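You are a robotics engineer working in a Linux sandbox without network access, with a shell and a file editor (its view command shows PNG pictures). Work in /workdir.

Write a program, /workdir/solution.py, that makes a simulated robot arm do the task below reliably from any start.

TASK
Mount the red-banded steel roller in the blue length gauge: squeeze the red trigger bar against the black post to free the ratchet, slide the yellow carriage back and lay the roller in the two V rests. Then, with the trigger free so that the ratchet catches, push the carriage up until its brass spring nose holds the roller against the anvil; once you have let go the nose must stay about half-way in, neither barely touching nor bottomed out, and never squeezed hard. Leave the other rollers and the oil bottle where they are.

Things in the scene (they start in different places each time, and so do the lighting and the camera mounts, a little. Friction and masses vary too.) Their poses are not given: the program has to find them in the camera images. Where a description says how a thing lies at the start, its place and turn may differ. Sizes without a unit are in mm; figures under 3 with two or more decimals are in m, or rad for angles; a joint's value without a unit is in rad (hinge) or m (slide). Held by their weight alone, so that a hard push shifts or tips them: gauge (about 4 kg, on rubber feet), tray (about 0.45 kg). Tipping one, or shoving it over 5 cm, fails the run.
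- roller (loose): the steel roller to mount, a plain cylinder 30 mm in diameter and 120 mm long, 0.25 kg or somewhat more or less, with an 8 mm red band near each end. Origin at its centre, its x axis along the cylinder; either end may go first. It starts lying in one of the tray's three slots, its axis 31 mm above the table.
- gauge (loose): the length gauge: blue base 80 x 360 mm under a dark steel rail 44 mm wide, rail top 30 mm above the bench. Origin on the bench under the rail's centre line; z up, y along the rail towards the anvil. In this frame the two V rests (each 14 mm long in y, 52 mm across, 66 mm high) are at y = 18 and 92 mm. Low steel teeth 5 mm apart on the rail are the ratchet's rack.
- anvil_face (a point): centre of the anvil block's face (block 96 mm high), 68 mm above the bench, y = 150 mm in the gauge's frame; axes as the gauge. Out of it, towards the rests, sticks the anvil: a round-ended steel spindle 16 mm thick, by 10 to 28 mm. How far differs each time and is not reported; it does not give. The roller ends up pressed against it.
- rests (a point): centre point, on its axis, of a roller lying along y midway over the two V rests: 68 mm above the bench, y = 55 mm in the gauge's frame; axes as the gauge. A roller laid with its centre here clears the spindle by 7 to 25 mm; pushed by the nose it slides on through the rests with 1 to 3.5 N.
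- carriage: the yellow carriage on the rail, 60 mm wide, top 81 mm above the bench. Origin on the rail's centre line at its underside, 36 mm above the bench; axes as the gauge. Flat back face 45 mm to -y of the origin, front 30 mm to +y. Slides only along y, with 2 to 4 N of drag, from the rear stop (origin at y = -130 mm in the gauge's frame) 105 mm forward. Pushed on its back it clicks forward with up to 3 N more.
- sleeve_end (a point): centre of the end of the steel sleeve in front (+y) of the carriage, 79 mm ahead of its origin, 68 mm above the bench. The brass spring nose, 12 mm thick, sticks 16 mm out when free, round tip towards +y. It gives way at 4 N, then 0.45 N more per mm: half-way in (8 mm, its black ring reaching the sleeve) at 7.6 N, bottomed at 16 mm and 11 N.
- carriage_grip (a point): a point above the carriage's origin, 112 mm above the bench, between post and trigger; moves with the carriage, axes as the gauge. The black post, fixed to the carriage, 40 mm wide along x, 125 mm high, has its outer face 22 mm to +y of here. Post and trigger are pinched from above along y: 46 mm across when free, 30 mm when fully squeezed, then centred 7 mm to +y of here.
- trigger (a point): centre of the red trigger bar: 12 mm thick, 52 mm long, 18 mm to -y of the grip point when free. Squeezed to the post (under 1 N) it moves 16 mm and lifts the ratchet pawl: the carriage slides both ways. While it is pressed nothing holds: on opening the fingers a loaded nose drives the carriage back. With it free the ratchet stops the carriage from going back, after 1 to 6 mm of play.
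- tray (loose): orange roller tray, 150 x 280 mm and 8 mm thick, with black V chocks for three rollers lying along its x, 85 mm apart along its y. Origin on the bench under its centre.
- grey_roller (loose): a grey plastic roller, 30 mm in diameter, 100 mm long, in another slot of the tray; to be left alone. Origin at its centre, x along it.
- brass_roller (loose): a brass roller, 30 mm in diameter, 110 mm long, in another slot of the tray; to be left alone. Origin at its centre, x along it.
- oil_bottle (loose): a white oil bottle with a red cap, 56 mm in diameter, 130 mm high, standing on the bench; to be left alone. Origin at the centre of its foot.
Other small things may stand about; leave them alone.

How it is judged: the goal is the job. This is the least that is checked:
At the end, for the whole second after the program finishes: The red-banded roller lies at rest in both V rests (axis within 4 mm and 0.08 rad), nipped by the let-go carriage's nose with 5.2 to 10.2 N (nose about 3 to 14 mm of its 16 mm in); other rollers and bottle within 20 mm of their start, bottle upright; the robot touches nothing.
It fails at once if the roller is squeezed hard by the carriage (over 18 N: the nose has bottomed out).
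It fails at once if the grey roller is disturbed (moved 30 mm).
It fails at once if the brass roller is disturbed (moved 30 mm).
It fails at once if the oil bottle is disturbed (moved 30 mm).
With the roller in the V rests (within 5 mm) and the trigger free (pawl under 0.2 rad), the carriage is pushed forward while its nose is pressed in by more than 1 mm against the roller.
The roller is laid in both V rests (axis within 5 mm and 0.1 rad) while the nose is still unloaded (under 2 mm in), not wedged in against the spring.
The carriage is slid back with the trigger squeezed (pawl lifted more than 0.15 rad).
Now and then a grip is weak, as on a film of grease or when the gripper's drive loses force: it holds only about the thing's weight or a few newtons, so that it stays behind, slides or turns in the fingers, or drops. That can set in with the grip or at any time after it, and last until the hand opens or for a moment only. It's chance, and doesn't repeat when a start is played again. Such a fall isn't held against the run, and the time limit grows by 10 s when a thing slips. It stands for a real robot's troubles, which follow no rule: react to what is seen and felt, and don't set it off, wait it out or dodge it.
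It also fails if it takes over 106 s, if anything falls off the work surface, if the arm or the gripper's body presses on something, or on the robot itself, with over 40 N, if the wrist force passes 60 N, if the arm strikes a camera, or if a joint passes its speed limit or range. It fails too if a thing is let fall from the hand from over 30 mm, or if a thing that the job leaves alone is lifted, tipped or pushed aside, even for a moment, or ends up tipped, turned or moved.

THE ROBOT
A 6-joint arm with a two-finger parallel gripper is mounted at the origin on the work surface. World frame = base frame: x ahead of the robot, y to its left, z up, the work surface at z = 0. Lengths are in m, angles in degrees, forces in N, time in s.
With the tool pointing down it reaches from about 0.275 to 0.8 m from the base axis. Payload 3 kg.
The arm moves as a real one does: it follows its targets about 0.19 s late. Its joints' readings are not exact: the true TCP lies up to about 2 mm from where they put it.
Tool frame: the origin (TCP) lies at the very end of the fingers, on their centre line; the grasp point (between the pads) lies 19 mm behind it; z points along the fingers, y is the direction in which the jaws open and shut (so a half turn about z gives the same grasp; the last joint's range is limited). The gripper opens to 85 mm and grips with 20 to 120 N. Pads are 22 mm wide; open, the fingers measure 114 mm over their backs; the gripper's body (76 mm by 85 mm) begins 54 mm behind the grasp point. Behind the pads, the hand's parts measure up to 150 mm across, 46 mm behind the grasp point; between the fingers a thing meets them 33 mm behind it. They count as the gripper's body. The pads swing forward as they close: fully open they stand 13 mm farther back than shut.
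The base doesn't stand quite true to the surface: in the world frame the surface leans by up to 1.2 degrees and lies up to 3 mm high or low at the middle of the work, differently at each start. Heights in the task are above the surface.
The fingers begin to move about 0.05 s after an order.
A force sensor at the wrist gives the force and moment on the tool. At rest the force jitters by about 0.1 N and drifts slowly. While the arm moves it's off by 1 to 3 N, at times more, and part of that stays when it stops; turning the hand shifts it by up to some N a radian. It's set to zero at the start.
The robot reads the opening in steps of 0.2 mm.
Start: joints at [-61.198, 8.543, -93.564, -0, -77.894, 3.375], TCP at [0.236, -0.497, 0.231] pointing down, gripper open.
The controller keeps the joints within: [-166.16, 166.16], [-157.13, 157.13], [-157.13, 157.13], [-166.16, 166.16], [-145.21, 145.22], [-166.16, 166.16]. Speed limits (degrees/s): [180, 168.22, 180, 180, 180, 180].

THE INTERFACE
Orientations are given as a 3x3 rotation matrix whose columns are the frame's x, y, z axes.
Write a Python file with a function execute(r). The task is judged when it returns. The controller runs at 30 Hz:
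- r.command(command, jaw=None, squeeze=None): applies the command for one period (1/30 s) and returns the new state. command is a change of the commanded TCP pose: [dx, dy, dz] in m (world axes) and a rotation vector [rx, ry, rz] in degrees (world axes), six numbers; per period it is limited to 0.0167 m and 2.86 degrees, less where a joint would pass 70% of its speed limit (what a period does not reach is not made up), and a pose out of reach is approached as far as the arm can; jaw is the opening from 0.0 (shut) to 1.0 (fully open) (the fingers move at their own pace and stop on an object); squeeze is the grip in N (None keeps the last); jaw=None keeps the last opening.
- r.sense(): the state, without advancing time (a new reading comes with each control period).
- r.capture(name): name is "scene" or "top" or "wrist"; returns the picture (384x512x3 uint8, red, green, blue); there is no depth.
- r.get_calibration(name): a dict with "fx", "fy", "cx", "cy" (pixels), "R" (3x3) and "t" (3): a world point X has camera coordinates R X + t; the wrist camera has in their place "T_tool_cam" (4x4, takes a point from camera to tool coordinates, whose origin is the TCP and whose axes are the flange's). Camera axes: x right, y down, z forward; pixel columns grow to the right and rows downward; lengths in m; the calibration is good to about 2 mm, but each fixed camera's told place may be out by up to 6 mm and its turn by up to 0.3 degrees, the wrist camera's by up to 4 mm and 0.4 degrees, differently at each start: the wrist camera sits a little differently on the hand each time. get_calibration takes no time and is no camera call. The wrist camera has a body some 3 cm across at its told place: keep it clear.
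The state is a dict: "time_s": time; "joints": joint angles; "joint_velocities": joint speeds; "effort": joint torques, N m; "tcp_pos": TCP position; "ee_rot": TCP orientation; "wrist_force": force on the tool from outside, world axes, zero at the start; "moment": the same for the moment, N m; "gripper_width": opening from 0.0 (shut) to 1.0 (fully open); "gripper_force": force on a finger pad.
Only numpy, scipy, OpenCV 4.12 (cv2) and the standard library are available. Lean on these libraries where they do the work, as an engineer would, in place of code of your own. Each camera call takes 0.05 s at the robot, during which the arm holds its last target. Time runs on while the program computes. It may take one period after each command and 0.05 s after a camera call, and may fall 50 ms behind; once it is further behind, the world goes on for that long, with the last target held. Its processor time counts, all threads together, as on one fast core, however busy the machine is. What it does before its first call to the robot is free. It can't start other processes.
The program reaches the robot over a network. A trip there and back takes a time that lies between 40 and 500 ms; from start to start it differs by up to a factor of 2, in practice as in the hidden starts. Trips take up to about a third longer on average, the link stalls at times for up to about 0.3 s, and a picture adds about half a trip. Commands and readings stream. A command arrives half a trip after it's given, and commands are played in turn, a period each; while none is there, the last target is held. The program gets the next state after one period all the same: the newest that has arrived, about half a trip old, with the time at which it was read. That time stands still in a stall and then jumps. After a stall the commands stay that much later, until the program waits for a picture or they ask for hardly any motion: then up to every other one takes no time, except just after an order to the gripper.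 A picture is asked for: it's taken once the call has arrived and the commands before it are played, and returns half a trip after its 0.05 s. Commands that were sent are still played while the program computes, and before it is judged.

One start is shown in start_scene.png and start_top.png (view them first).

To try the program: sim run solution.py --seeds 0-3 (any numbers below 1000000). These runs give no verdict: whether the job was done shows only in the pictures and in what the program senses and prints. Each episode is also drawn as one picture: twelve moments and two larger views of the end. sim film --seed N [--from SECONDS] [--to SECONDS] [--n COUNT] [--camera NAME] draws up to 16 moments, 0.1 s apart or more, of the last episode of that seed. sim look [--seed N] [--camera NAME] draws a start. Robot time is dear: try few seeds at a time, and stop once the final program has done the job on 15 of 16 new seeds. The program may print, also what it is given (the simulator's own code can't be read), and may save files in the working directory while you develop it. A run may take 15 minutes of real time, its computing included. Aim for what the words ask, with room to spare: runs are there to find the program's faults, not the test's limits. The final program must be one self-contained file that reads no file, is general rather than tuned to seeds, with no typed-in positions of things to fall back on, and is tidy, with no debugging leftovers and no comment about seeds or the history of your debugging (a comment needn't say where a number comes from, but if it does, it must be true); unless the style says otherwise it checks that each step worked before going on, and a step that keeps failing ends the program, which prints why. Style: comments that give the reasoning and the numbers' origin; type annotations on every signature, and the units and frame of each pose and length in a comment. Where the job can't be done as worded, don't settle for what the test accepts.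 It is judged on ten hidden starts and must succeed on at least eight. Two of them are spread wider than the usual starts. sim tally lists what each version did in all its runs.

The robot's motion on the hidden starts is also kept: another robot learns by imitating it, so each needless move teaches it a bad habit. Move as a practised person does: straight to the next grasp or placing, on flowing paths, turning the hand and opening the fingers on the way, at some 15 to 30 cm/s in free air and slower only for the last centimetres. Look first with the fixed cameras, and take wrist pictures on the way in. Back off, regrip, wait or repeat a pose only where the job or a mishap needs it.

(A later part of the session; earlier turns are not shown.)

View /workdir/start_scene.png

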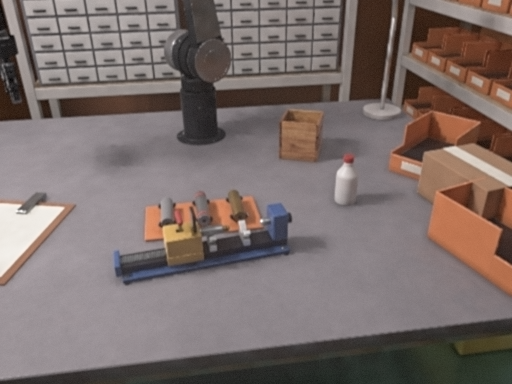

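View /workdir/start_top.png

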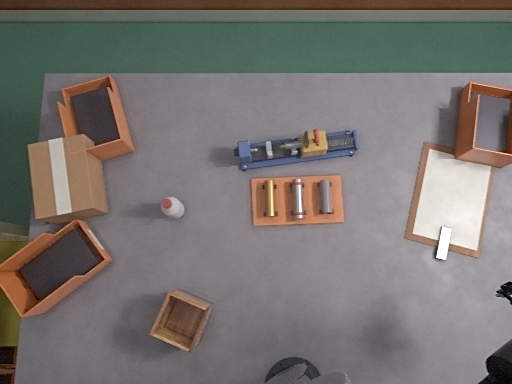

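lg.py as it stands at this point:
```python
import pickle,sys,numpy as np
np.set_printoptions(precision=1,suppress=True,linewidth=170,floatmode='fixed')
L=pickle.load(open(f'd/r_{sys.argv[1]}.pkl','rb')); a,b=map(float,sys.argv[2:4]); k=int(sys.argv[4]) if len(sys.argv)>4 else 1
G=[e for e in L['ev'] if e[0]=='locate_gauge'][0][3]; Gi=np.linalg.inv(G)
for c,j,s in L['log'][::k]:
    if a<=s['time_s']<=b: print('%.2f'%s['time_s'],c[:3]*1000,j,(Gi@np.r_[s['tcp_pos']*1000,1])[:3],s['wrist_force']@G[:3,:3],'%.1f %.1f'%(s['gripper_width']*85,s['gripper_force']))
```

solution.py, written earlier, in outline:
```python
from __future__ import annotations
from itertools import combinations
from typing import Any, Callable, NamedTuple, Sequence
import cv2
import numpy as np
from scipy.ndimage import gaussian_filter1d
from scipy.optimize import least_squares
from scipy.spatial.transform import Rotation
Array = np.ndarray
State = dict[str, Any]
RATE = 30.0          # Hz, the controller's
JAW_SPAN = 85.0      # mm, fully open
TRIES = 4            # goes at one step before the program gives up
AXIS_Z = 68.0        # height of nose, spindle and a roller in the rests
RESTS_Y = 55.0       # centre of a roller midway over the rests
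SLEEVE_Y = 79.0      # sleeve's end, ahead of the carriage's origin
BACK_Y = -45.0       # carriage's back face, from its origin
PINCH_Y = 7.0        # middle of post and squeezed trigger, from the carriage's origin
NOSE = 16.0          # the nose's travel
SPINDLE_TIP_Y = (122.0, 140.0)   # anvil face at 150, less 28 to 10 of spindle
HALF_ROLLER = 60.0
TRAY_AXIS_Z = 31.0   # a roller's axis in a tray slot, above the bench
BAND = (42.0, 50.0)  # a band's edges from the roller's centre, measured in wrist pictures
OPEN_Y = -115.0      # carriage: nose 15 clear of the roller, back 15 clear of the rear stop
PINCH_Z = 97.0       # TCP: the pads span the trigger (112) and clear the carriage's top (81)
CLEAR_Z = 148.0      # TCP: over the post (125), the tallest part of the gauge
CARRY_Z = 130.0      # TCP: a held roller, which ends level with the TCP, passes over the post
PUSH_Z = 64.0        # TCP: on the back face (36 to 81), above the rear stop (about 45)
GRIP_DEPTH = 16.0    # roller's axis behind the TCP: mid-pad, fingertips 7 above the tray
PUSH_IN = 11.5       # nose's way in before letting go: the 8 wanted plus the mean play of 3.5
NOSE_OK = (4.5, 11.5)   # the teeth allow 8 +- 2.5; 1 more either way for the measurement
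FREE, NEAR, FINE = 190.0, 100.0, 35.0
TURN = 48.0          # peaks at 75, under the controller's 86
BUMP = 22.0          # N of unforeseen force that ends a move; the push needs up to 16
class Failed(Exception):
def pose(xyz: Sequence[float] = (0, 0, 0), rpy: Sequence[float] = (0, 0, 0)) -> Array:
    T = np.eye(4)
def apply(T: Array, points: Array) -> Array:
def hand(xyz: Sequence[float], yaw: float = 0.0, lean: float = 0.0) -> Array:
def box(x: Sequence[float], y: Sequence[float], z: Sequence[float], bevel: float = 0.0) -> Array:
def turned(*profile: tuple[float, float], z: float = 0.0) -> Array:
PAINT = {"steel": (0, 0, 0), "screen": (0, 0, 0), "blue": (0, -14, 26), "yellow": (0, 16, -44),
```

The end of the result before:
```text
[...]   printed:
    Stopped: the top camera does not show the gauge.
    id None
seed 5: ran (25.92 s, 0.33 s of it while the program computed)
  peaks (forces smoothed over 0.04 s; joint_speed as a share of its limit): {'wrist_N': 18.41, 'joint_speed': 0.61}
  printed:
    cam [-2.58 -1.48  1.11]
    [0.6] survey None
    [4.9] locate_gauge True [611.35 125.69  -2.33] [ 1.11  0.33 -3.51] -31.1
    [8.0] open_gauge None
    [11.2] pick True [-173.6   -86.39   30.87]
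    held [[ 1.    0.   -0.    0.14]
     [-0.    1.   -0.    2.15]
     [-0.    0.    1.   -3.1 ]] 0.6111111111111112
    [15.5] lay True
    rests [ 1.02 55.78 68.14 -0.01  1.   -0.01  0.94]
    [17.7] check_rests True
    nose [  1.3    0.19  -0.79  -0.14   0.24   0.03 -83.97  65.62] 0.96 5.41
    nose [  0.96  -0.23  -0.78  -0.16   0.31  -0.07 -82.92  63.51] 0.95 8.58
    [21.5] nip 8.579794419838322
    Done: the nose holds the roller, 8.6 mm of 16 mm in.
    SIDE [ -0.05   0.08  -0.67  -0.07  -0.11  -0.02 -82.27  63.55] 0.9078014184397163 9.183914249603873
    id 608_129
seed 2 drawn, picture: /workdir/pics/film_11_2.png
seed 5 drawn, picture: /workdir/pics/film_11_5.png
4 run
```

```bash
cd /workdir; python3 lg.py 682_-46 19.5 22.6 2; python3 - <<'E'
from solution import *
import pickle
L=pickle.load(open('d/r_None.pkl','rb')); c=L['cal']['top']; T=pose(c['t']*1000); T[:3,:3]=c['R']
v=View(L['pics'][0][1],c,np.linalg.inv(T))
cr, cb = np.moveaxis(v.ycc[..., 1:] - np.median(v.ycc[..., 1:], axis=(0, 1)), -1, 0)
print(np.median(v.ycc,axis=(0,1)))
a=v.ycc*0; a[...,0]=((cb>9)&(cr<-2))*255; a[...,1]=((cb < -22) & (cr < -0.7 * cb))*255
ims=[L['pics'][0][1][:,:,::-1],a.astype(np.uint8)]
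S=[]
for n in ('682_-46','608_129'):
    S.append(cv2.resize(pickle.load(open(f'd/r_{n}.pkl','rb'))['pics'][-1][1][130:226,200:328,::-1],None,fx=4,fy=4,interpolation=cv2.INTER_CUBIC))
cv2.imwrite('m.png',cv2.resize(np.vstack([np.hstack(ims),np.hstack(S)]),None,fx=1.5,fy=1.5))
E
```

View /workdir/m.png

```text
19.52 [0.2 1.3 0.0] None [  -1.7 -163.4   63.7] [-2.8 -3.7 -4.4] -0.0 2.4
19.58 [0.1 1.0 0.0] None [  -1.3 -159.3   64.4] [-3.8 -5.0 -4.8] -0.0 3.5
19.65 [0.1 0.7 0.0] None [  -1.0 -155.3   65.0] [-2.4 -2.7 -3.7] -0.0 2.2
19.72 [0.0 0.4 0.0] None [  -0.8 -151.6   65.5] [-2.7 -3.0 -3.2] -0.0 2.0
19.78 [0.0 0.1 0.0] None [  -0.6 -148.2   65.9] [-3.3 -4.4 -4.3] -0.0 2.8
19.85 [0.0 0.0 0.0] None [  -0.4 -145.1   66.2] [-3.1 -2.1 -2.9] -0.0 1.7
19.92 [0.0 0.0 0.0] None [  -0.2 -142.6   66.5] [-3.6 -3.6 -4.4] -0.0 3.1
19.98 [0.0 0.0 0.0] None [  -0.2 -140.9   66.6] [-3.6 -5.2 -5.8] -0.0 3.5
20.05 [0.0 0.0 0.0] None [  -0.2 -139.7   66.6] [-3.9 -7.5 -6.0] -0.0 4.4
20.52 [0.0 0.1 0.0] None [  -0.3 -138.6   66.5] [-4.1 -6.9 -5.9] -0.0 4.3
20.59 [0.1 0.6 0.0] None [  -0.2 -138.6   66.5] [-4.0 -7.1 -5.7] -0.0 4.3
20.66 [0.1 0.9 0.0] None [  -0.2 -138.6   66.5] [-4.0 -7.0 -5.9] -0.0 4.3
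20.73 [0.1 1.0 0.0] None [  -0.2 -138.6   66.5] [-3.9 -6.9 -5.9] -0.0 4.3
20.79 [0.1 0.9 0.0] None [  -0.2 -138.6   66.5] [-4.0 -6.8 -5.9] -0.0 4.3
20.86 [0.1 0.6 0.0] None [  -0.3 -138.6   66.5] [-4.1 -8.1 -6.0] -0.0 4.6
20.93 [0.0 0.1 0.0] None [  -0.2 -137.8   66.5] [-4.5 -7.9 -5.2] -0.0 4.8
20.99 [-0.1 -0.9 -0.0] None [  -0.2 -136.5   66.5] [-4.2 -7.7 -5.5] -0.0 4.7
21.06 [-0.2 -1.7 -0.0] None [  -0.2 -134.8   66.5] [-4.8 -9.4 -5.6] -0.0 6.3
21.12 [-0.2 -1.6 -0.0] None [  -0.2 -133.4   66.5] [-4.7 -9.4 -5.5] -0.0 5.7
21.19 [-0.1 -0.7 -0.0] None [  -0.2 -132.1   66.5] [-4.9 -9.7 -5.8] -0.0 5.7
21.26 [0.0 0.0 0.0] None [  -0.2 -131.5   66.6] [-4.4 -8.5 -6.1] -0.0 5.3
21.32 [0.0 0.0 0.0] None [  -0.2 -131.5   66.6] [-4.2 -8.4 -6.0] -0.0 5.1
21.39 [0.0 0.0 0.0] None [  -0.2 -131.5   66.6] [-4.3 -8.4 -6.0] -0.0 5.1
21.46 [0.0 0.0 0.0] None [  -0.2 -131.5   66.6] [-3.6 -8.0 -5.8] -0.0 5.0
21.94 [-0.0 -0.0  0.7] None [  -0.4 -133.0   66.6] [-0.5 -5.2 -5.4] -0.0 3.4
22.01 [-0.0 -0.0  3.1] None [  -0.4 -133.0   66.6] [-0.5 -5.2 -5.4] -0.0 3.4
22.07 [-0.0 -0.1  5.1] None [  -0.4 -133.0   66.6] [-0.4 -5.3 -5.5] -0.0 3.4
22.14 [-0.0 -0.1  6.1] None [  -0.4 -133.0   66.6] [-0.6 -5.1 -5.5] -0.0 3.4
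22.21 [-0.0 -0.1  6.2] None [  -0.4 -133.0   66.6] [-0.4 -5.2 -5.4] -0.0 3.4
22.27 [-0.0 -0.1  5.1] None [  -0.5 -132.9   66.7] [ 0.8 -6.3 -6.4] -0.0 3.9
22.34 [-0.0 -0.0  3.2] None [  -0.9 -132.7   68.1] [ 1.3 -8.8 -9.7] -0.0 5.2
22.41 [-0.0 -0.0  0.7] None [  -1.6 -132.3   73.4] [-0.1 -7.2 -7.0] -0.0 4.0
22.48 [-0.0 -0.0  0.7] None [  -1.8 -131.5   82.9] [-2.0  1.7 -0.2] -0.0 0.0
22.54 [-0.0 -0.0  3.0] None [  -1.3 -131.0   95.2] [-1.6  1.7  0.1] 0.0 0.0
[120.  -1.   0.]
```

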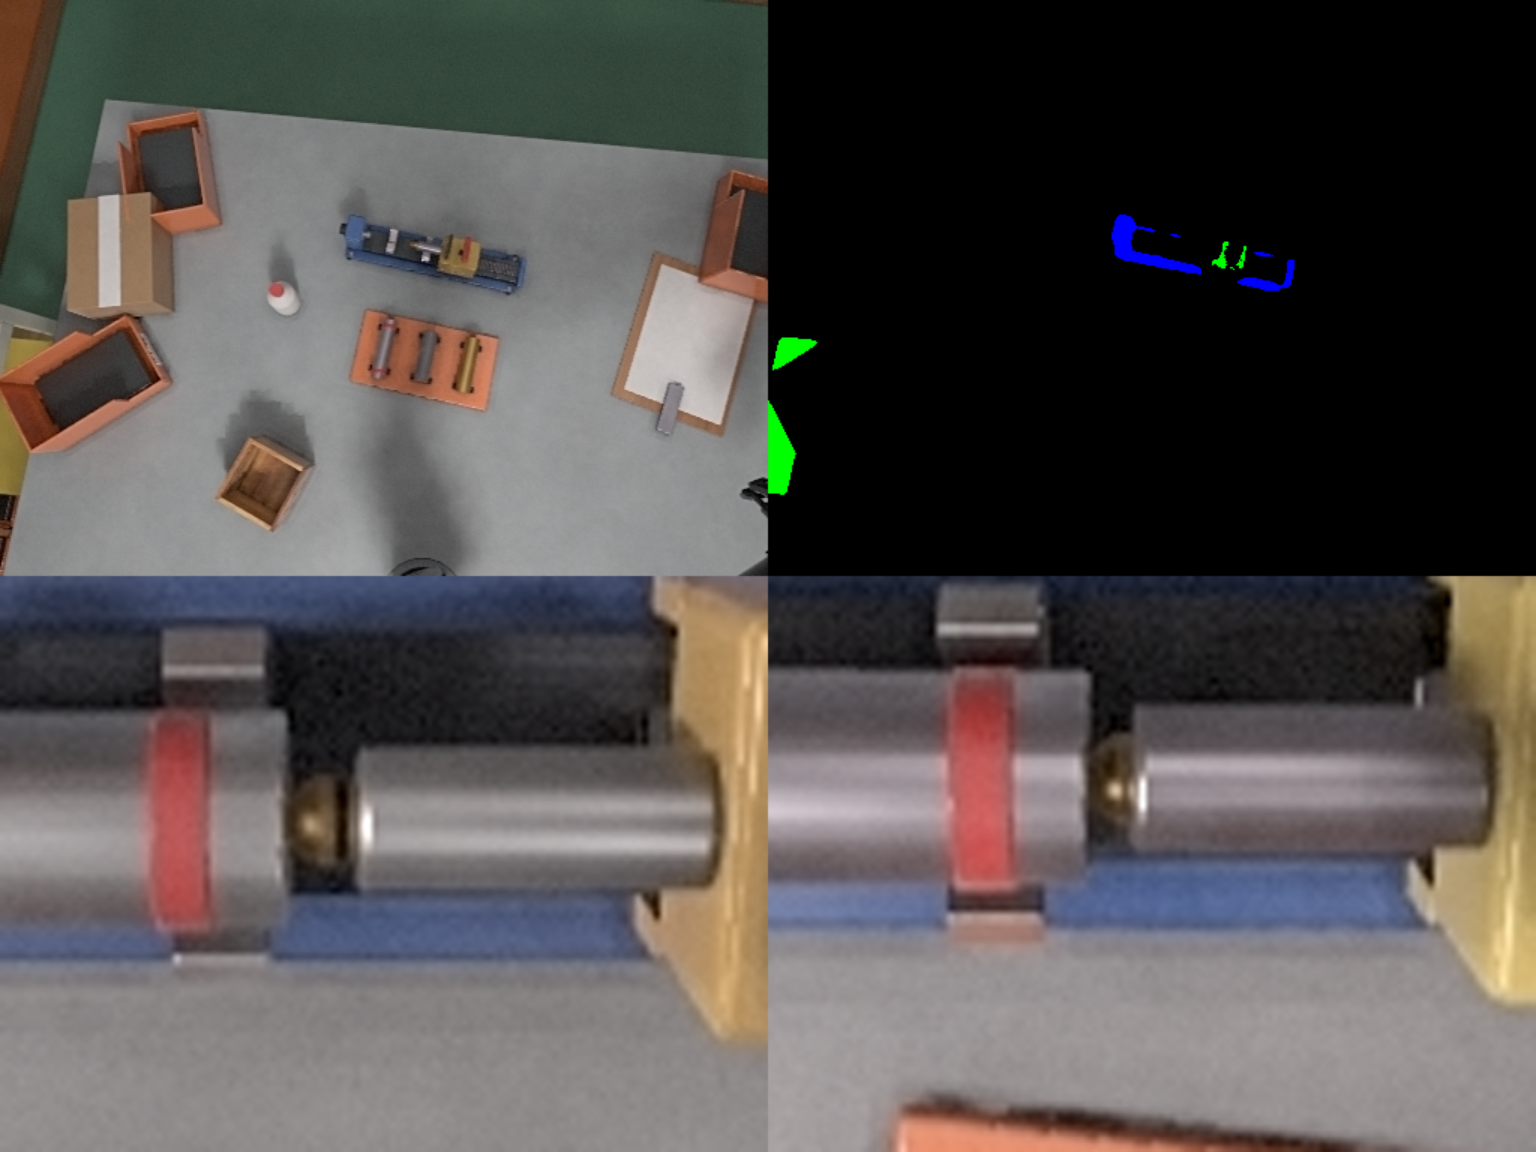

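```bash
cd /workdir; cat > lg2.py <<'E'
import pickle,sys,numpy as np
np.set_printoptions(precision=2,suppress=True,linewidth=190,floatmode='fixed')
L=pickle.load(open(f'd/r_{sys.argv[1]}.pkl','rb')); a,b=map(float,sys.argv[2:4]); k=int(sys.argv[4]) if len(sys.argv)>4 else 1
G=[e for e in L['ev'] if e[0]=='locate_gauge'][0][3]; Gi=np.linalg.inv(G); P=L['pics'][0][2]['tcp_pos']*1000
for i,(c,j,s) in enumerate(L['log']):
    P=P+c[:3]*1000
    if i%k==0 and a<=s['time_s']<=b: print('%.2f'%s['time_s'],(Gi@np.r_[P,1])[:3],(Gi@np.r_[s['tcp_pos']*1000,1])[:3],s['joints'][:3],s['effort'][:3],s['wrist_force']@G[:3,:3])
E
python3 lg2.py 682_-46 20 25 3; echo; python3 lg2.py 608_129 19.3 23 3; echo;  python3 lg2.py 701_-7 19 25 4
```

```text
20.08 [  -0.00 -138.00   67.00] [  -0.24 -139.37   66.56] [-22.24  30.11 -87.83] [ 16.69 -62.66  10.45] [-3.99 -6.97 -5.91]
20.59 [  -0.00 -136.90   67.00] [  -0.25 -138.64   66.55] [-22.18  30.07 -87.89] [ 17.67 -63.36   9.98] [-4.04 -7.15 -5.72]
20.69 [  -0.00 -134.16   67.00] [  -0.25 -138.63   66.54] [-22.18  30.07 -87.89] [ 17.67 -63.35   9.97] [-4.08 -6.95 -5.91]
20.79 [  -0.00 -131.19   67.00] [  -0.25 -138.64   66.54] [-22.18  30.07 -87.89] [ 18.82 -63.79   9.74] [-4.01 -6.80 -5.89]
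20.89 [  -0.00 -129.52   67.00] [  -0.24 -138.28   66.53] [-22.14  30.04 -87.93] [ 19.72 -64.70   9.34] [-4.22 -7.76 -5.70]
20.99 [  -0.00 -130.71   67.00] [  -0.23 -136.47   66.52] [-21.99  29.97 -88.03] [ 19.46 -64.22   9.52] [-4.24 -7.67 -5.46]
21.09 [  -0.00 -135.72   67.00] [  -0.21 -134.06   66.53] [-21.78  29.87 -88.17] [ 19.88 -63.57  10.06] [-4.26 -8.39 -5.82]
21.19 [  -0.00 -139.32   67.00] [  -0.23 -132.13   66.53] [-21.61  29.79 -88.29] [ 18.92 -62.44  10.69] [-4.93 -9.69 -5.78]
21.29 [  -0.00 -139.42   67.00] [  -0.23 -131.48   66.56] [-21.55  29.76 -88.32] [ 13.10 -58.38  13.19] [-4.17 -8.35 -5.96]
21.39 [  -0.00 -139.42   67.00] [  -0.23 -131.48   66.56] [-21.55  29.76 -88.32] [ -3.02 -45.44  21.83] [-4.27 -8.43 -5.99]
21.49 [  -0.00 -139.42   67.00] [  -0.25 -131.65   66.58] [-21.57  29.76 -88.32] [ -8.06 -37.42  28.03] [-2.69 -5.10 -5.21]
22.01 [  -0.00 -139.42   72.73] [  -0.40 -133.01   66.61] [-21.68  29.76 -88.32] [ -8.16 -33.91  31.55] [-0.48 -5.21 -5.36]
22.11 [  -0.00 -139.42   87.74] [  -0.40 -133.01   66.62] [-21.68  29.76 -88.32] [ -8.20 -33.93  31.56] [-0.62 -5.14 -5.48]
22.21 [  -0.00 -139.42  106.34] [  -0.40 -133.01   66.61] [-21.68  29.76 -88.32] [ -8.17 -40.28  32.28] [-0.45 -5.15 -5.38]
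22.31 [  -0.00 -139.42  121.47] [  -0.65 -132.82   67.01] [-21.69  29.75 -88.28] [ -8.18 -77.51  33.39] [ 1.65 -8.14 -9.26]
22.41 [  -0.00 -139.42  127.37] [  -1.61 -132.33   73.42] [-21.68  29.30 -88.08] [ -8.25 -82.84  35.54] [-0.11 -7.21 -6.95]
22.51 [  -0.00 -139.42  129.94] [  -1.68 -131.13   88.83] [-21.67  28.23 -87.64] [-11.42 -68.04  34.18] [-1.66  1.91 -0.53]
22.61 [  -0.00 -139.42  141.27] [  -0.23 -132.13  107.80] [-21.71  27.04 -86.93] [-14.49 -53.13  29.27] [-1.13  1.05  1.31]
22.71 [  -0.00 -139.42  154.36] [   1.15 -135.04  121.57] [-21.88  26.23 -86.36] [-12.73 -46.27  26.76] [-1.60  1.91  1.74]
22.81 [  -0.62 -136.96  160.16] [   0.76 -137.11  127.37] [-22.04  25.88 -86.11] [-12.12 -60.44  31.76] [-1.53  1.83  0.17]
22.91 [  -2.51 -129.37  159.53] [  -0.41 -138.26  133.81] [-22.15  25.51 -85.81] [-11.98 -68.11  34.50] [-1.84  1.28 -0.27]
23.01 [  -5.51 -117.32  158.51] [  -0.26 -139.01  145.28] [-22.20  24.87 -85.28] [-10.16 -61.00  30.63] [-2.26  1.60  0.33]
23.11 [  -9.35 -101.91  157.22] [  -0.11 -140.77  155.68] [-22.20  24.19 -84.92] [ 16.95 -55.83  25.59] [-1.72  1.00  0.96]
23.21 [-13.69 -84.52 155.75] [  -0.24 -140.48  161.37] [-21.67  23.61 -84.92] [ 23.85 -60.70   8.44] [-1.04  1.24  0.33]
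23.31 [-18.12 -66.73 154.26] [  -1.33 -132.79  164.49] [-20.18  23.01 -85.16] [ 23.56 -57.26   4.85] [-1.01  1.01  1.10]
23.41 [-22.26 -50.15 152.86] [  -4.72 -120.05  163.73] [-17.92  22.49 -85.70] [ 22.24 -51.81  10.72] [-0.74  1.70  0.05]
23.51 [-25.72 -36.25 151.69] [  -6.88 -104.58  162.79] [-15.20  22.27 -85.92] [ 19.93 -46.06  13.79] [-0.57  1.03  1.64]
23.61 [-28.20 -26.31 150.85] [-13.29 -86.70 161.35] [-12.33  22.28 -85.91] [16.97  0.86 38.46] [0.11 2.13 0.55]
23.71 [-29.47 -21.22 150.42] [-18.40 -69.19 161.49] [ -9.62  22.71 -85.23] [13.81  6.66 36.50] [-0.21  2.07  0.33]
23.81 [-29.61 -20.65 150.38] [-21.46 -53.55 160.97] [ -7.33  23.70 -83.96] [11.26 -3.02 32.36] [-0.49  1.20  1.07]
23.91 [-29.61 -20.65 150.38] [-24.24 -40.96 159.68] [ -5.59  24.79 -82.68] [  9.10 -11.33  30.26] [-0.88  1.58  0.31]
24.01 [-29.61 -20.65 150.38] [-26.20 -32.50 158.61] [ -4.47  25.62 -81.71] [  7.46 -17.61  28.32] [-0.09  1.37 -0.60]
24.11 [-29.61 -20.65 150.38] [-27.19 -28.49 158.02] [ -3.95  26.04 -81.23] [ 10.03 -13.19  29.14] [0.18 1.77 0.25]
24.21 [-29.61 -20.65 150.38] [-27.89 -26.32 156.68] [ -3.69  26.28 -81.08] [ 11.43 -10.02  30.24] [0.22 1.21 0.51]
24.31 [-29.61 -20.65 150.38] [-28.70 -24.38 154.40] [ -3.49  26.51 -81.04] [ 11.31 -12.22  31.18] [-0.34  0.97 -0.26]
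24.41 [-29.61 -20.65 150.38] [-29.19 -22.89 152.68] [ -3.34  26.68 -81.02] [ 11.21 -12.82  31.32] [-0.32  1.05 -0.06]
24.51 [-29.61 -20.65 150.38] [-29.35 -21.89 151.81] [ -3.25  26.77 -81.01] [ 11.18 -12.39  31.17] [-0.16  1.18 -0.08]

19.33 [  -0.00 -139.32   66.99] [  -0.38 -153.95   65.08] [  -9.66   17.35 -105.12] [ 14.63 -51.95   6.72] [ -1.48 -10.47  -2.93]
19.43 [  -0.00 -138.09   66.99] [  -0.47 -149.22   65.34] [  -9.08   17.18 -105.28] [ 14.77 -52.96   7.34] [ -0.20 -10.24  -4.17]
19.53 [  -0.00 -138.00   66.99] [  -0.53 -144.90   65.64] [  -8.59   17.05 -105.40] [ 14.84 -52.14   7.76] [ -0.04 -13.70  -7.03]
19.62 [  -0.00 -138.00   66.99] [  -0.50 -142.34   65.60] [  -8.28   16.98 -105.49] [ 16.77 -53.17   8.29] [ -0.37 -14.18  -6.84]
19.73 [  -0.00 -138.00   66.99] [  -0.52 -140.04   65.60] [  -8.03   16.94 -105.55] [ 16.01 -53.03   8.12] [ -0.23 -14.01  -6.24]
20.24 [  -0.00 -137.31   66.99] [  -0.49 -138.85   65.58] [  -7.88   16.91 -105.58] [ 17.52 -53.43   8.04] [ -0.96 -15.67  -6.56]
20.34 [  -0.00 -134.50   66.99] [  -0.50 -138.86   65.58] [  -7.88   16.91 -105.58] [ 17.51 -53.44   8.03] [ -0.73 -15.61  -6.45]
20.44 [  -0.00 -132.14   66.99] [  -0.50 -138.86   65.57] [  -7.88   16.91 -105.58] [ 17.76 -53.49   8.00] [ -0.80 -15.64  -6.47]
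20.54 [  -0.00 -132.24   66.99] [  -0.49 -138.54   65.57] [  -7.84   16.90 -105.59] [ 19.28 -54.02   7.79] [ -0.72 -16.19  -6.21]
20.64 [  -0.00 -136.39   66.99] [  -0.47 -137.19   65.55] [  -7.68   16.88 -105.63] [ 19.71 -53.87   7.95] [ -1.31 -17.58  -6.40]
20.74 [  -0.00 -141.10   66.99] [  -0.49 -135.12   65.54] [  -7.45   16.84 -105.68] [ 17.77 -53.10   8.23] [ -0.89 -17.22  -6.41]
20.84 [  -0.00 -141.91   66.99] [  -0.49 -134.04   65.56] [  -7.34   16.82 -105.70] [ 15.57 -52.47   8.61] [ -0.91 -16.64  -6.74]
20.94 [  -0.00 -141.91   66.99] [  -0.50 -134.05   65.55] [  -7.34   16.82 -105.70] [ -3.29 -47.22  11.57] [ -0.99 -16.75  -6.57]
21.04 [  -0.00 -141.91   66.99] [  -0.46 -134.66   65.59] [  -7.40   16.82 -105.70] [-10.14 -42.34  14.67] [ -0.43 -12.43  -5.18]
21.55 [  -0.00 -141.91   69.59] [  -1.92 -141.41   65.68] [  -8.13   16.81 -105.67] [-12.04 -39.34  30.27] [-2.19 -5.81 -1.27]
21.65 [  -0.00 -141.91   81.99] [  -0.79 -141.78   66.71] [  -8.20   16.81 -105.55] [-12.20 -38.96  28.60] [-2.11 -5.81 -1.26]
21.75 [  -0.00 -141.91  100.13] [  -0.28 -142.12   67.21] [  -8.23   16.81 -105.49] [-12.24 -40.45  28.96] [-2.02 -5.77 -1.23]
21.85 [  -0.00 -141.91  117.07] [  -0.58 -141.96   67.73] [  -8.24   16.79 -105.45] [-12.16 -65.00  30.94] [-1.78 -5.59 -2.07]
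21.95 [  -0.00 -141.91  126.34] [  -1.00 -140.66   74.03] [  -8.25   16.25 -105.29] [-12.12 -71.76  32.97] [-1.65 -6.42 -2.42]
22.05 [  -0.00 -141.91  129.56] [  -0.48 -140.73   88.58] [  -8.26   15.03 -104.89] [-12.39 -61.99  31.94] [-2.13 -5.67 -1.21]
22.15 [  -0.00 -141.91  140.89] [   0.56 -141.37  106.46] [  -8.26   13.60 -104.34] [-12.40 -47.30  29.32] [-1.70 -5.20 -0.69]
22.25 [  -0.00 -141.91  153.98] [   1.26 -141.61  120.51] [  -8.27   12.52 -103.87] [-12.49 -37.45  27.25] [-1.91 -5.44  0.23]
22.35 [  -0.63 -139.36  159.78] [   0.93 -141.82  127.48] [  -8.27   11.98 -103.63] [-12.40 -50.11  31.04] [-2.08 -5.48 -0.87]
22.45 [  -2.56 -131.51  159.14] [  -0.23 -141.89  134.22] [  -8.28   11.48 -103.34] [-12.29 -59.00  33.90] [-2.74 -5.56 -2.06]
22.55 [  -5.62 -119.06  158.12] [  -0.24 -141.98  145.36] [  -8.29   10.73 -102.82] [ -8.18 -51.13  30.78] [-2.14 -6.76 -1.41]
22.65 [  -9.54 -103.14  156.82] [   0.35 -143.55  155.51] [  -8.27   10.02 -102.39] [ 20.35 -42.98  27.19] [-1.76 -6.32 -0.24]
22.75 [-13.95 -85.21 155.35] [  -0.56 -141.70  159.47] [  -7.50    9.59 -102.30] [ 24.54 -44.82  28.69] [-1.80 -6.30 -1.07]
22.85 [-18.46 -66.88 153.84] [  -2.91 -133.42  159.88] [  -5.65    9.37 -102.30] [ 24.48 -42.47  32.47] [-2.58 -5.96 -0.86]
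22.95 [-22.65 -49.83 152.45] [  -6.48 -120.41  159.60] [  -2.99    9.36 -102.12] [ 22.98 -14.53  36.21] [-2.94 -4.39 -2.13]

19.10 [  -0.00 -138.00   64.00] [  -0.72 -144.76   63.63] [-18.45  40.60 -72.11] [ 16.13 -68.13  10.20] [-2.08  2.27 -3.60]
19.23 [  -0.00 -138.00   64.00] [  -0.41 -140.47   64.02] [-18.16  40.33 -72.49] [ 15.29 -66.84  10.70] [-2.02  2.61 -2.31]
19.73 [  -0.00 -137.57   64.00] [   0.18 -138.15   64.66] [-17.99  40.17 -72.65] [ 14.34 -66.42   9.12] [-2.39  3.82 -0.81]
19.86 [  -0.00 -134.55   64.00] [   0.17 -138.14   64.64] [-17.99  40.17 -72.66] [ 14.20 -66.34   9.04] [-2.24  3.69 -0.58]
19.99 [  -0.00 -130.50   64.00] [   0.13 -138.15   64.63] [-17.99  40.16 -72.68] [ 17.16 -67.70   8.03] [-1.98  3.59 -0.45]
20.12 [  -0.00 -128.11   64.00] [   0.12 -136.57   64.59] [-17.87  40.03 -72.88] [ 16.75 -68.04   7.54] [-2.53  2.29 -0.06]
20.26 [  -0.00 -128.00   64.00] [   0.15 -133.56   64.64] [-17.64  39.80 -73.23] [ 18.58 -66.38   8.22] [-2.62 -0.42 -1.08]
20.39 [  -0.00 -128.00   64.00] [   0.13 -130.96   64.68] [-17.44  39.59 -73.54] [ 18.13 -64.96   9.04] [-2.27 -1.88 -1.62]
20.89 [  -0.00 -127.51   64.00] [   0.11 -129.78   64.68] [-17.34  39.49 -73.69] [ 19.09 -66.17   8.23] [-2.12 -2.49 -1.46]
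21.02 [  -0.00 -124.20   64.00] [   0.11 -129.78   64.68] [-17.34  39.49 -73.69] [ 19.11 -66.15   8.20] [-2.08 -2.61 -1.45]
21.16 [  -0.00 -120.42   64.00] [   0.08 -129.78   64.68] [-17.34  39.47 -73.72] [ 22.14 -67.69   7.22] [-1.47 -2.59 -1.48]
21.29 [  -0.00 -119.30   64.00] [   0.11 -127.95   64.66] [-17.20  39.35 -73.91] [ 20.66 -67.73   7.04] [-1.83 -2.48 -1.13]
21.43 [  -0.00 -123.77   64.00] [   0.14 -124.88   64.70] [-16.97  39.13 -74.25] [ 20.94 -65.72   8.11] [-2.33 -4.61 -1.44]
21.56 [  -0.00 -129.19   64.00] [   0.13 -122.75   64.74] [-16.80  38.98 -74.47] [ 19.00 -63.59   9.42] [-1.58 -4.18 -2.20]
21.69 [  -0.00 -129.30   64.00] [   0.13 -122.61   64.75] [-16.79  38.97 -74.47] [  5.47 -43.08  23.82] [-1.52 -3.53 -2.13]
21.82 [  -0.00 -129.30   64.00] [   0.49 -122.75   65.14] [-16.79  38.98 -74.42] [ -6.05 -22.96  35.22] [-4.11 -1.16 -6.01]
22.32 [  -0.00 -129.30   69.72] [   1.56 -123.01   67.11] [-16.79  38.98 -74.19] [ -8.03 -17.36  34.20] [-3.38 -0.14 -6.17]
22.46 [  -0.00 -129.30   90.59] [   1.55 -123.01   67.11] [-16.79  38.98 -74.19] [ -8.01 -18.67  34.38] [-3.25 -0.47 -6.05]
22.59 [  -0.00 -129.30  112.76] [   1.40 -122.81   67.69] [-16.79  38.98 -74.11] [ -7.49 -60.07  35.59] [ 0.22 -3.04 -8.77]
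22.73 [  -0.00 -129.30  120.90] [   0.83 -121.43   74.98] [-16.79  38.64 -73.72] [ -6.39 -89.26  36.78] [ 1.27 -3.18 -7.90]
```

```bash
cd /workdir; cat > lg3.py <<'E'
import pickle,sys,numpy as np
np.set_printoptions(precision=1,suppress=True,linewidth=190,floatmode='fixed')
for n in sys.argv[1:]:
    L=pickle.load(open(f'd/r_{n}.pkl','rb')); G=[e for e in L['ev'] if e[0]=='locate_gauge'][0][3]; P=L['pics'][0][2]['tcp_pos']*1000; Ps=[]
    for c,j,s in L['log']: P=P+c[:3]*1000; Ps.append(P)
    out=[]
    for i,(c,j,s) in enumerate(L['log']):
        if j is not None and not np.any(c[:3]) and i>0:
            w=s['gripper_width']
            k=next((k for k in range(i,min(i+60,len(Ps))) if (L['log'][k][2]['gripper_width']*85<33 if j<w else L['log'][k][2]['gripper_width']>w+.02)),i)
            out.append('%d:%s'%(j*85,(L['log'][k][2]['tcp_pos']*1000-Ps[i])@G[:3,:3]))
    print(n,*out); print('   pics',*[(s['tcp_pos']*1000-Ps[k-1])@G[:3,:3] for _,_,s,k in L['pics'][2:]])
E
python3 lg3.py 654_-54 701_-7 682_-46 608_129; python3 lg2.py 682_-46 3.6 8 3
```

```text
654_-54 29:[ 0.4 -0.4  1.1] 76:[-1.8  0.0 -2.6] 0:[ 0.8 -0.5  2.4] 52:[0.3 1.2 1.6]
   pics [-0.0 -0.4  0.6] [ 1.0 -1.3  1.2] [-0.7  0.3  0.2] [0.8 0.3 3.6] [-0.6 -1.4 -1.2] [0.3 4.9 1.4]
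701_-7 29:[ 0.4 -0.4  1.3] 76:[-1.3  0.8 -3.1] 0:[0.6 0.8 2.2] 52:[ 0.9 -0.8  2.1]
   pics [-0.1 -0.4  0.7] [ 0.5 -1.1  0.8] [-0.6  0.3  0.3] [-0.0  0.8  1.1] [ 0.2 -0.1  0.7] [ 0.1 -1.8  0.7] [1.6 6.3 3.1]
682_-46 30:[ 0.4 -0.2  1.2] 76:[-0.1 -0.1 -0.5] 0:[ 1.0 -0.5  1.9] 52:[ 1.3 -0.6  2.1]
   pics [-0.0 -0.4  0.7] [-0.0 -0.2  0.5] [-0.9  1.8  0.5] [0.8 0.6 3.3] [-0.2 -0.6 -0.4] [-0.4  6.4 -0.4] [ 0.1 -0.2  0.7]
608_129 30:[ 0.3 -0.2  1.1] 76:[-0.5 -0.1 -0.1] 0:[ 1.0 -1.0  2.0] 52:[0.0 0.8 1.2]
   pics [-0.1 -0.3  0.6] [ 1.1 -0.7  1.2] [-0.3 -0.4  0.3] [0.2 0.4 0.8] [-0.5 -0.9 -1.4] [-1.9  2.2 -1.6] [ 0.1 -0.2  0.6]
3.69 [  0.99 -20.67 185.62] [-20.94 -45.91 191.75] [ -5.10  25.90 -77.56] [11.47 -4.75 33.59] [-0.12  0.93  0.55]
3.79 [  2.36 -18.98 185.43] [-12.97 -36.42 190.26] [ -4.30  27.27 -75.88] [ 11.19 -10.09  30.91] [-0.42  1.44  0.29]
3.89 [  2.43 -18.90 185.42] [ -6.39 -29.15 188.34] [ -3.70  28.46 -74.48] [ 10.93 -15.48  29.94] [-0.02  1.72  0.19]
3.99 [  2.43 -18.90 185.42] [ -1.93 -23.98 186.76] [ -3.29  29.30 -73.50] [ 10.53 -17.90  29.84] [ 0.34  1.87 -0.17]
4.09 [  2.43 -18.90 185.42] [  0.70 -20.92 185.98] [ -3.04  29.80 -72.91] [ 10.24 -18.61  29.66] [0.42 1.23 0.06]
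4.58 [  2.35 -19.05 182.67] [  2.49 -19.19 186.03] [ -2.91  30.09 -72.49] [ 11.40 -13.74  31.64] [0.08 1.56 0.55]
4.68 [  2.13 -19.50 174.76] [  2.51 -19.14 185.99] [ -2.90  30.10 -72.49] [ 11.37 -13.76  31.64] [0.11 1.36 0.41]
4.78 [  1.80 -20.19 162.67] [  2.51 -19.11 185.94] [ -2.90  30.10 -72.48] [ 11.29 -13.04  30.48] [0.23 1.52 0.36]
4.88 [  1.40 -21.02 147.92] [  2.44 -19.11 185.47] [ -2.90  30.14 -72.48] [ 10.09 -10.61  19.86] [0.47 1.25 0.63]
4.98 [  0.97 -21.90 132.33] [  3.52 -19.06 183.30] [ -2.90  30.29 -72.53] [ 7.09 -7.74  1.21] [-0.12  1.14 -0.05]
5.08 [  0.57 -22.72 117.84] [  4.49 -19.10 174.06] [ -2.90  30.59 -73.19] [ 2.15 -6.69  4.34] [ 0.37  1.41 -0.51]
5.18 [  0.25 -23.38 106.26] [  2.86 -19.37 159.49] [ -2.90  31.08 -74.22] [-4.74 -8.57  7.80] [-0.25  0.96 -0.64]
5.28 [  0.05 -23.79  99.03] [  1.77 -18.96 143.73] [ -2.90  31.69 -75.22] [-13.37 -10.17   8.44] [-0.17  1.52 -0.03]
5.38 [ -0.00 -23.90  97.00] [  1.04 -18.89 128.48] [ -2.97  32.34 -76.09] [-14.21 -12.24   8.94] [-0.45  2.08 -1.06]
5.48 [ -0.00 -23.90  97.00] [  0.51 -20.73 115.23] [ -3.16  32.96 -76.79] [-12.62 -15.20   9.54] [-0.75  1.83 -0.46]
5.58 [ -0.00 -23.90  97.00] [  0.11 -22.42 105.35] [ -3.34  33.45 -77.28] [-11.99 -18.34  10.02] [-1.23  2.01 -0.10]
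5.68 [ -0.00 -23.90  97.00] [ -0.06 -23.49 100.03] [ -3.45  33.72 -77.53] [-11.89 -19.02   9.71] [ 0.13  1.10 -0.38]
5.78 [ -0.00 -23.90  97.00] [  0.12 -23.96  98.46] [ -3.50  33.80 -77.61] [-12.13 -16.19   8.51] [-0.24  1.39  0.41]
5.88 [ -0.00 -23.90  97.00] [  0.36 -24.12  98.26] [ -3.51  33.80 -77.63] [-12.12 -14.76   7.87] [-0.10  0.58  0.74]
5.98 [ -0.00 -23.90  97.00] [  0.40 -24.25  98.15] [ -3.53  33.80 -77.64] [-11.92 -14.02   7.78] [-0.38  0.87  0.81]
6.08 [ -0.00 -24.17  97.00] [  0.39 -24.05  98.08] [ -3.53  33.80 -77.65] [-12.06 -13.15   7.11] [-0.41  1.32  0.70]
6.18 [ -0.00 -28.06  97.00] [  0.39 -24.05  98.09] [ -3.53  33.80 -77.65] [-11.98 -12.23   6.67] [-0.48  1.64  0.67]
6.28 [ -0.00 -36.19  97.00] [  0.39 -24.05  98.08] [ -3.53  33.80 -77.65] [-11.92 -11.36   6.21] [-0.41  1.61  0.66]
6.38 [ -0.00 -47.66  97.00] [  0.40 -24.06  98.09] [ -3.53  33.80 -77.65] [-15.36 -10.50   5.67] [-0.37  1.66  0.67]
6.48 [ -0.00 -61.17  97.00] [  0.41 -25.57  98.09] [ -3.66  33.80 -77.65] [-19.02  -9.55   5.77] [-0.22  5.54  1.02]
6.58 [ -0.00 -75.22  97.00] [  0.41 -30.78  97.99] [ -4.10  33.80 -77.67] [-20.82  -7.55   6.26] [-0.09  6.25  4.31]
6.68 [ -0.00 -88.23  97.00] [  0.32 -39.83  97.72] [ -4.86  33.83 -77.67] [-20.84 -10.07   7.62] [0.59 7.26 4.73]
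6.78 [ -0.00 -98.75  97.00] [ -0.06 -51.50  97.05] [ -5.84  33.90 -77.67] [-20.71  -9.83  11.29] [2.50 7.69 5.04]
6.88 [  -0.00 -105.59   97.00] [ -0.81 -64.65  96.14] [ -6.95  33.99 -77.67] [-19.84  -9.46  17.27] [3.14 7.48 6.02]
6.98 [  -0.00 -108.00   97.00] [ -1.96 -77.93  94.79] [ -8.07  34.11 -77.67] [-18.18 -10.00  24.83] [2.79 6.71 5.41]
7.08 [  -0.00 -108.00   97.00] [ -3.16 -89.92  93.34] [ -9.08  34.26 -77.65] [-16.04 -11.61  29.33] [1.38 6.37 4.51]
7.18 [  -0.00 -108.00   97.00] [ -3.14 -99.36  93.11] [ -9.88  34.40 -77.49] [-13.49 -13.37  31.21] [-3.56  5.06  2.61]
7.28 [  -0.00 -108.00   97.00] [  -2.40 -105.23   93.37] [-10.37  34.51 -77.30] [-11.63 -18.17  33.69] [-2.86  3.59 -1.51]
7.38 [  -0.00 -108.00   97.00] [  -1.38 -107.53   94.66] [-10.56  34.55 -77.09] [-12.55 -17.88  32.10] [-1.24  3.77 -2.69]
7.48 [  -0.00 -108.00   97.00] [  -0.59 -108.00   95.85] [-10.59  34.55 -76.94] [-13.47 -19.26  31.76] [-1.38  3.53 -2.51]
7.58 [  -0.00 -108.00   97.00] [  -0.25 -108.02   96.37] [-10.59  34.55 -76.88] [-13.43 -20.70  32.15] [-1.14  3.47 -2.30]
7.68 [  -0.00 -108.00  102.69] [   0.25 -108.15   96.89] [-10.60  34.55 -76.82] [-13.33 -22.06  30.31] [-0.32  0.32 -0.46]
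7.78 [  -0.00 -108.00  117.24] [   0.47 -108.11   97.10] [-10.60  34.55 -76.80] [-13.34 -23.41  30.48] [-0.45  1.53 -0.27]
7.88 [  -0.17 -107.71  134.13] [   0.25 -108.10   97.13] [-10.60  34.55 -76.79] [-13.39 -29.57  31.37] [-0.43  0.98 -0.40]
7.98 [  -2.18 -104.36  145.83] [  -0.73 -108.02   98.01] [-10.60  34.55 -76.68] [-13.79 -65.83  33.54] [-0.25  1.31 -0.09]
```

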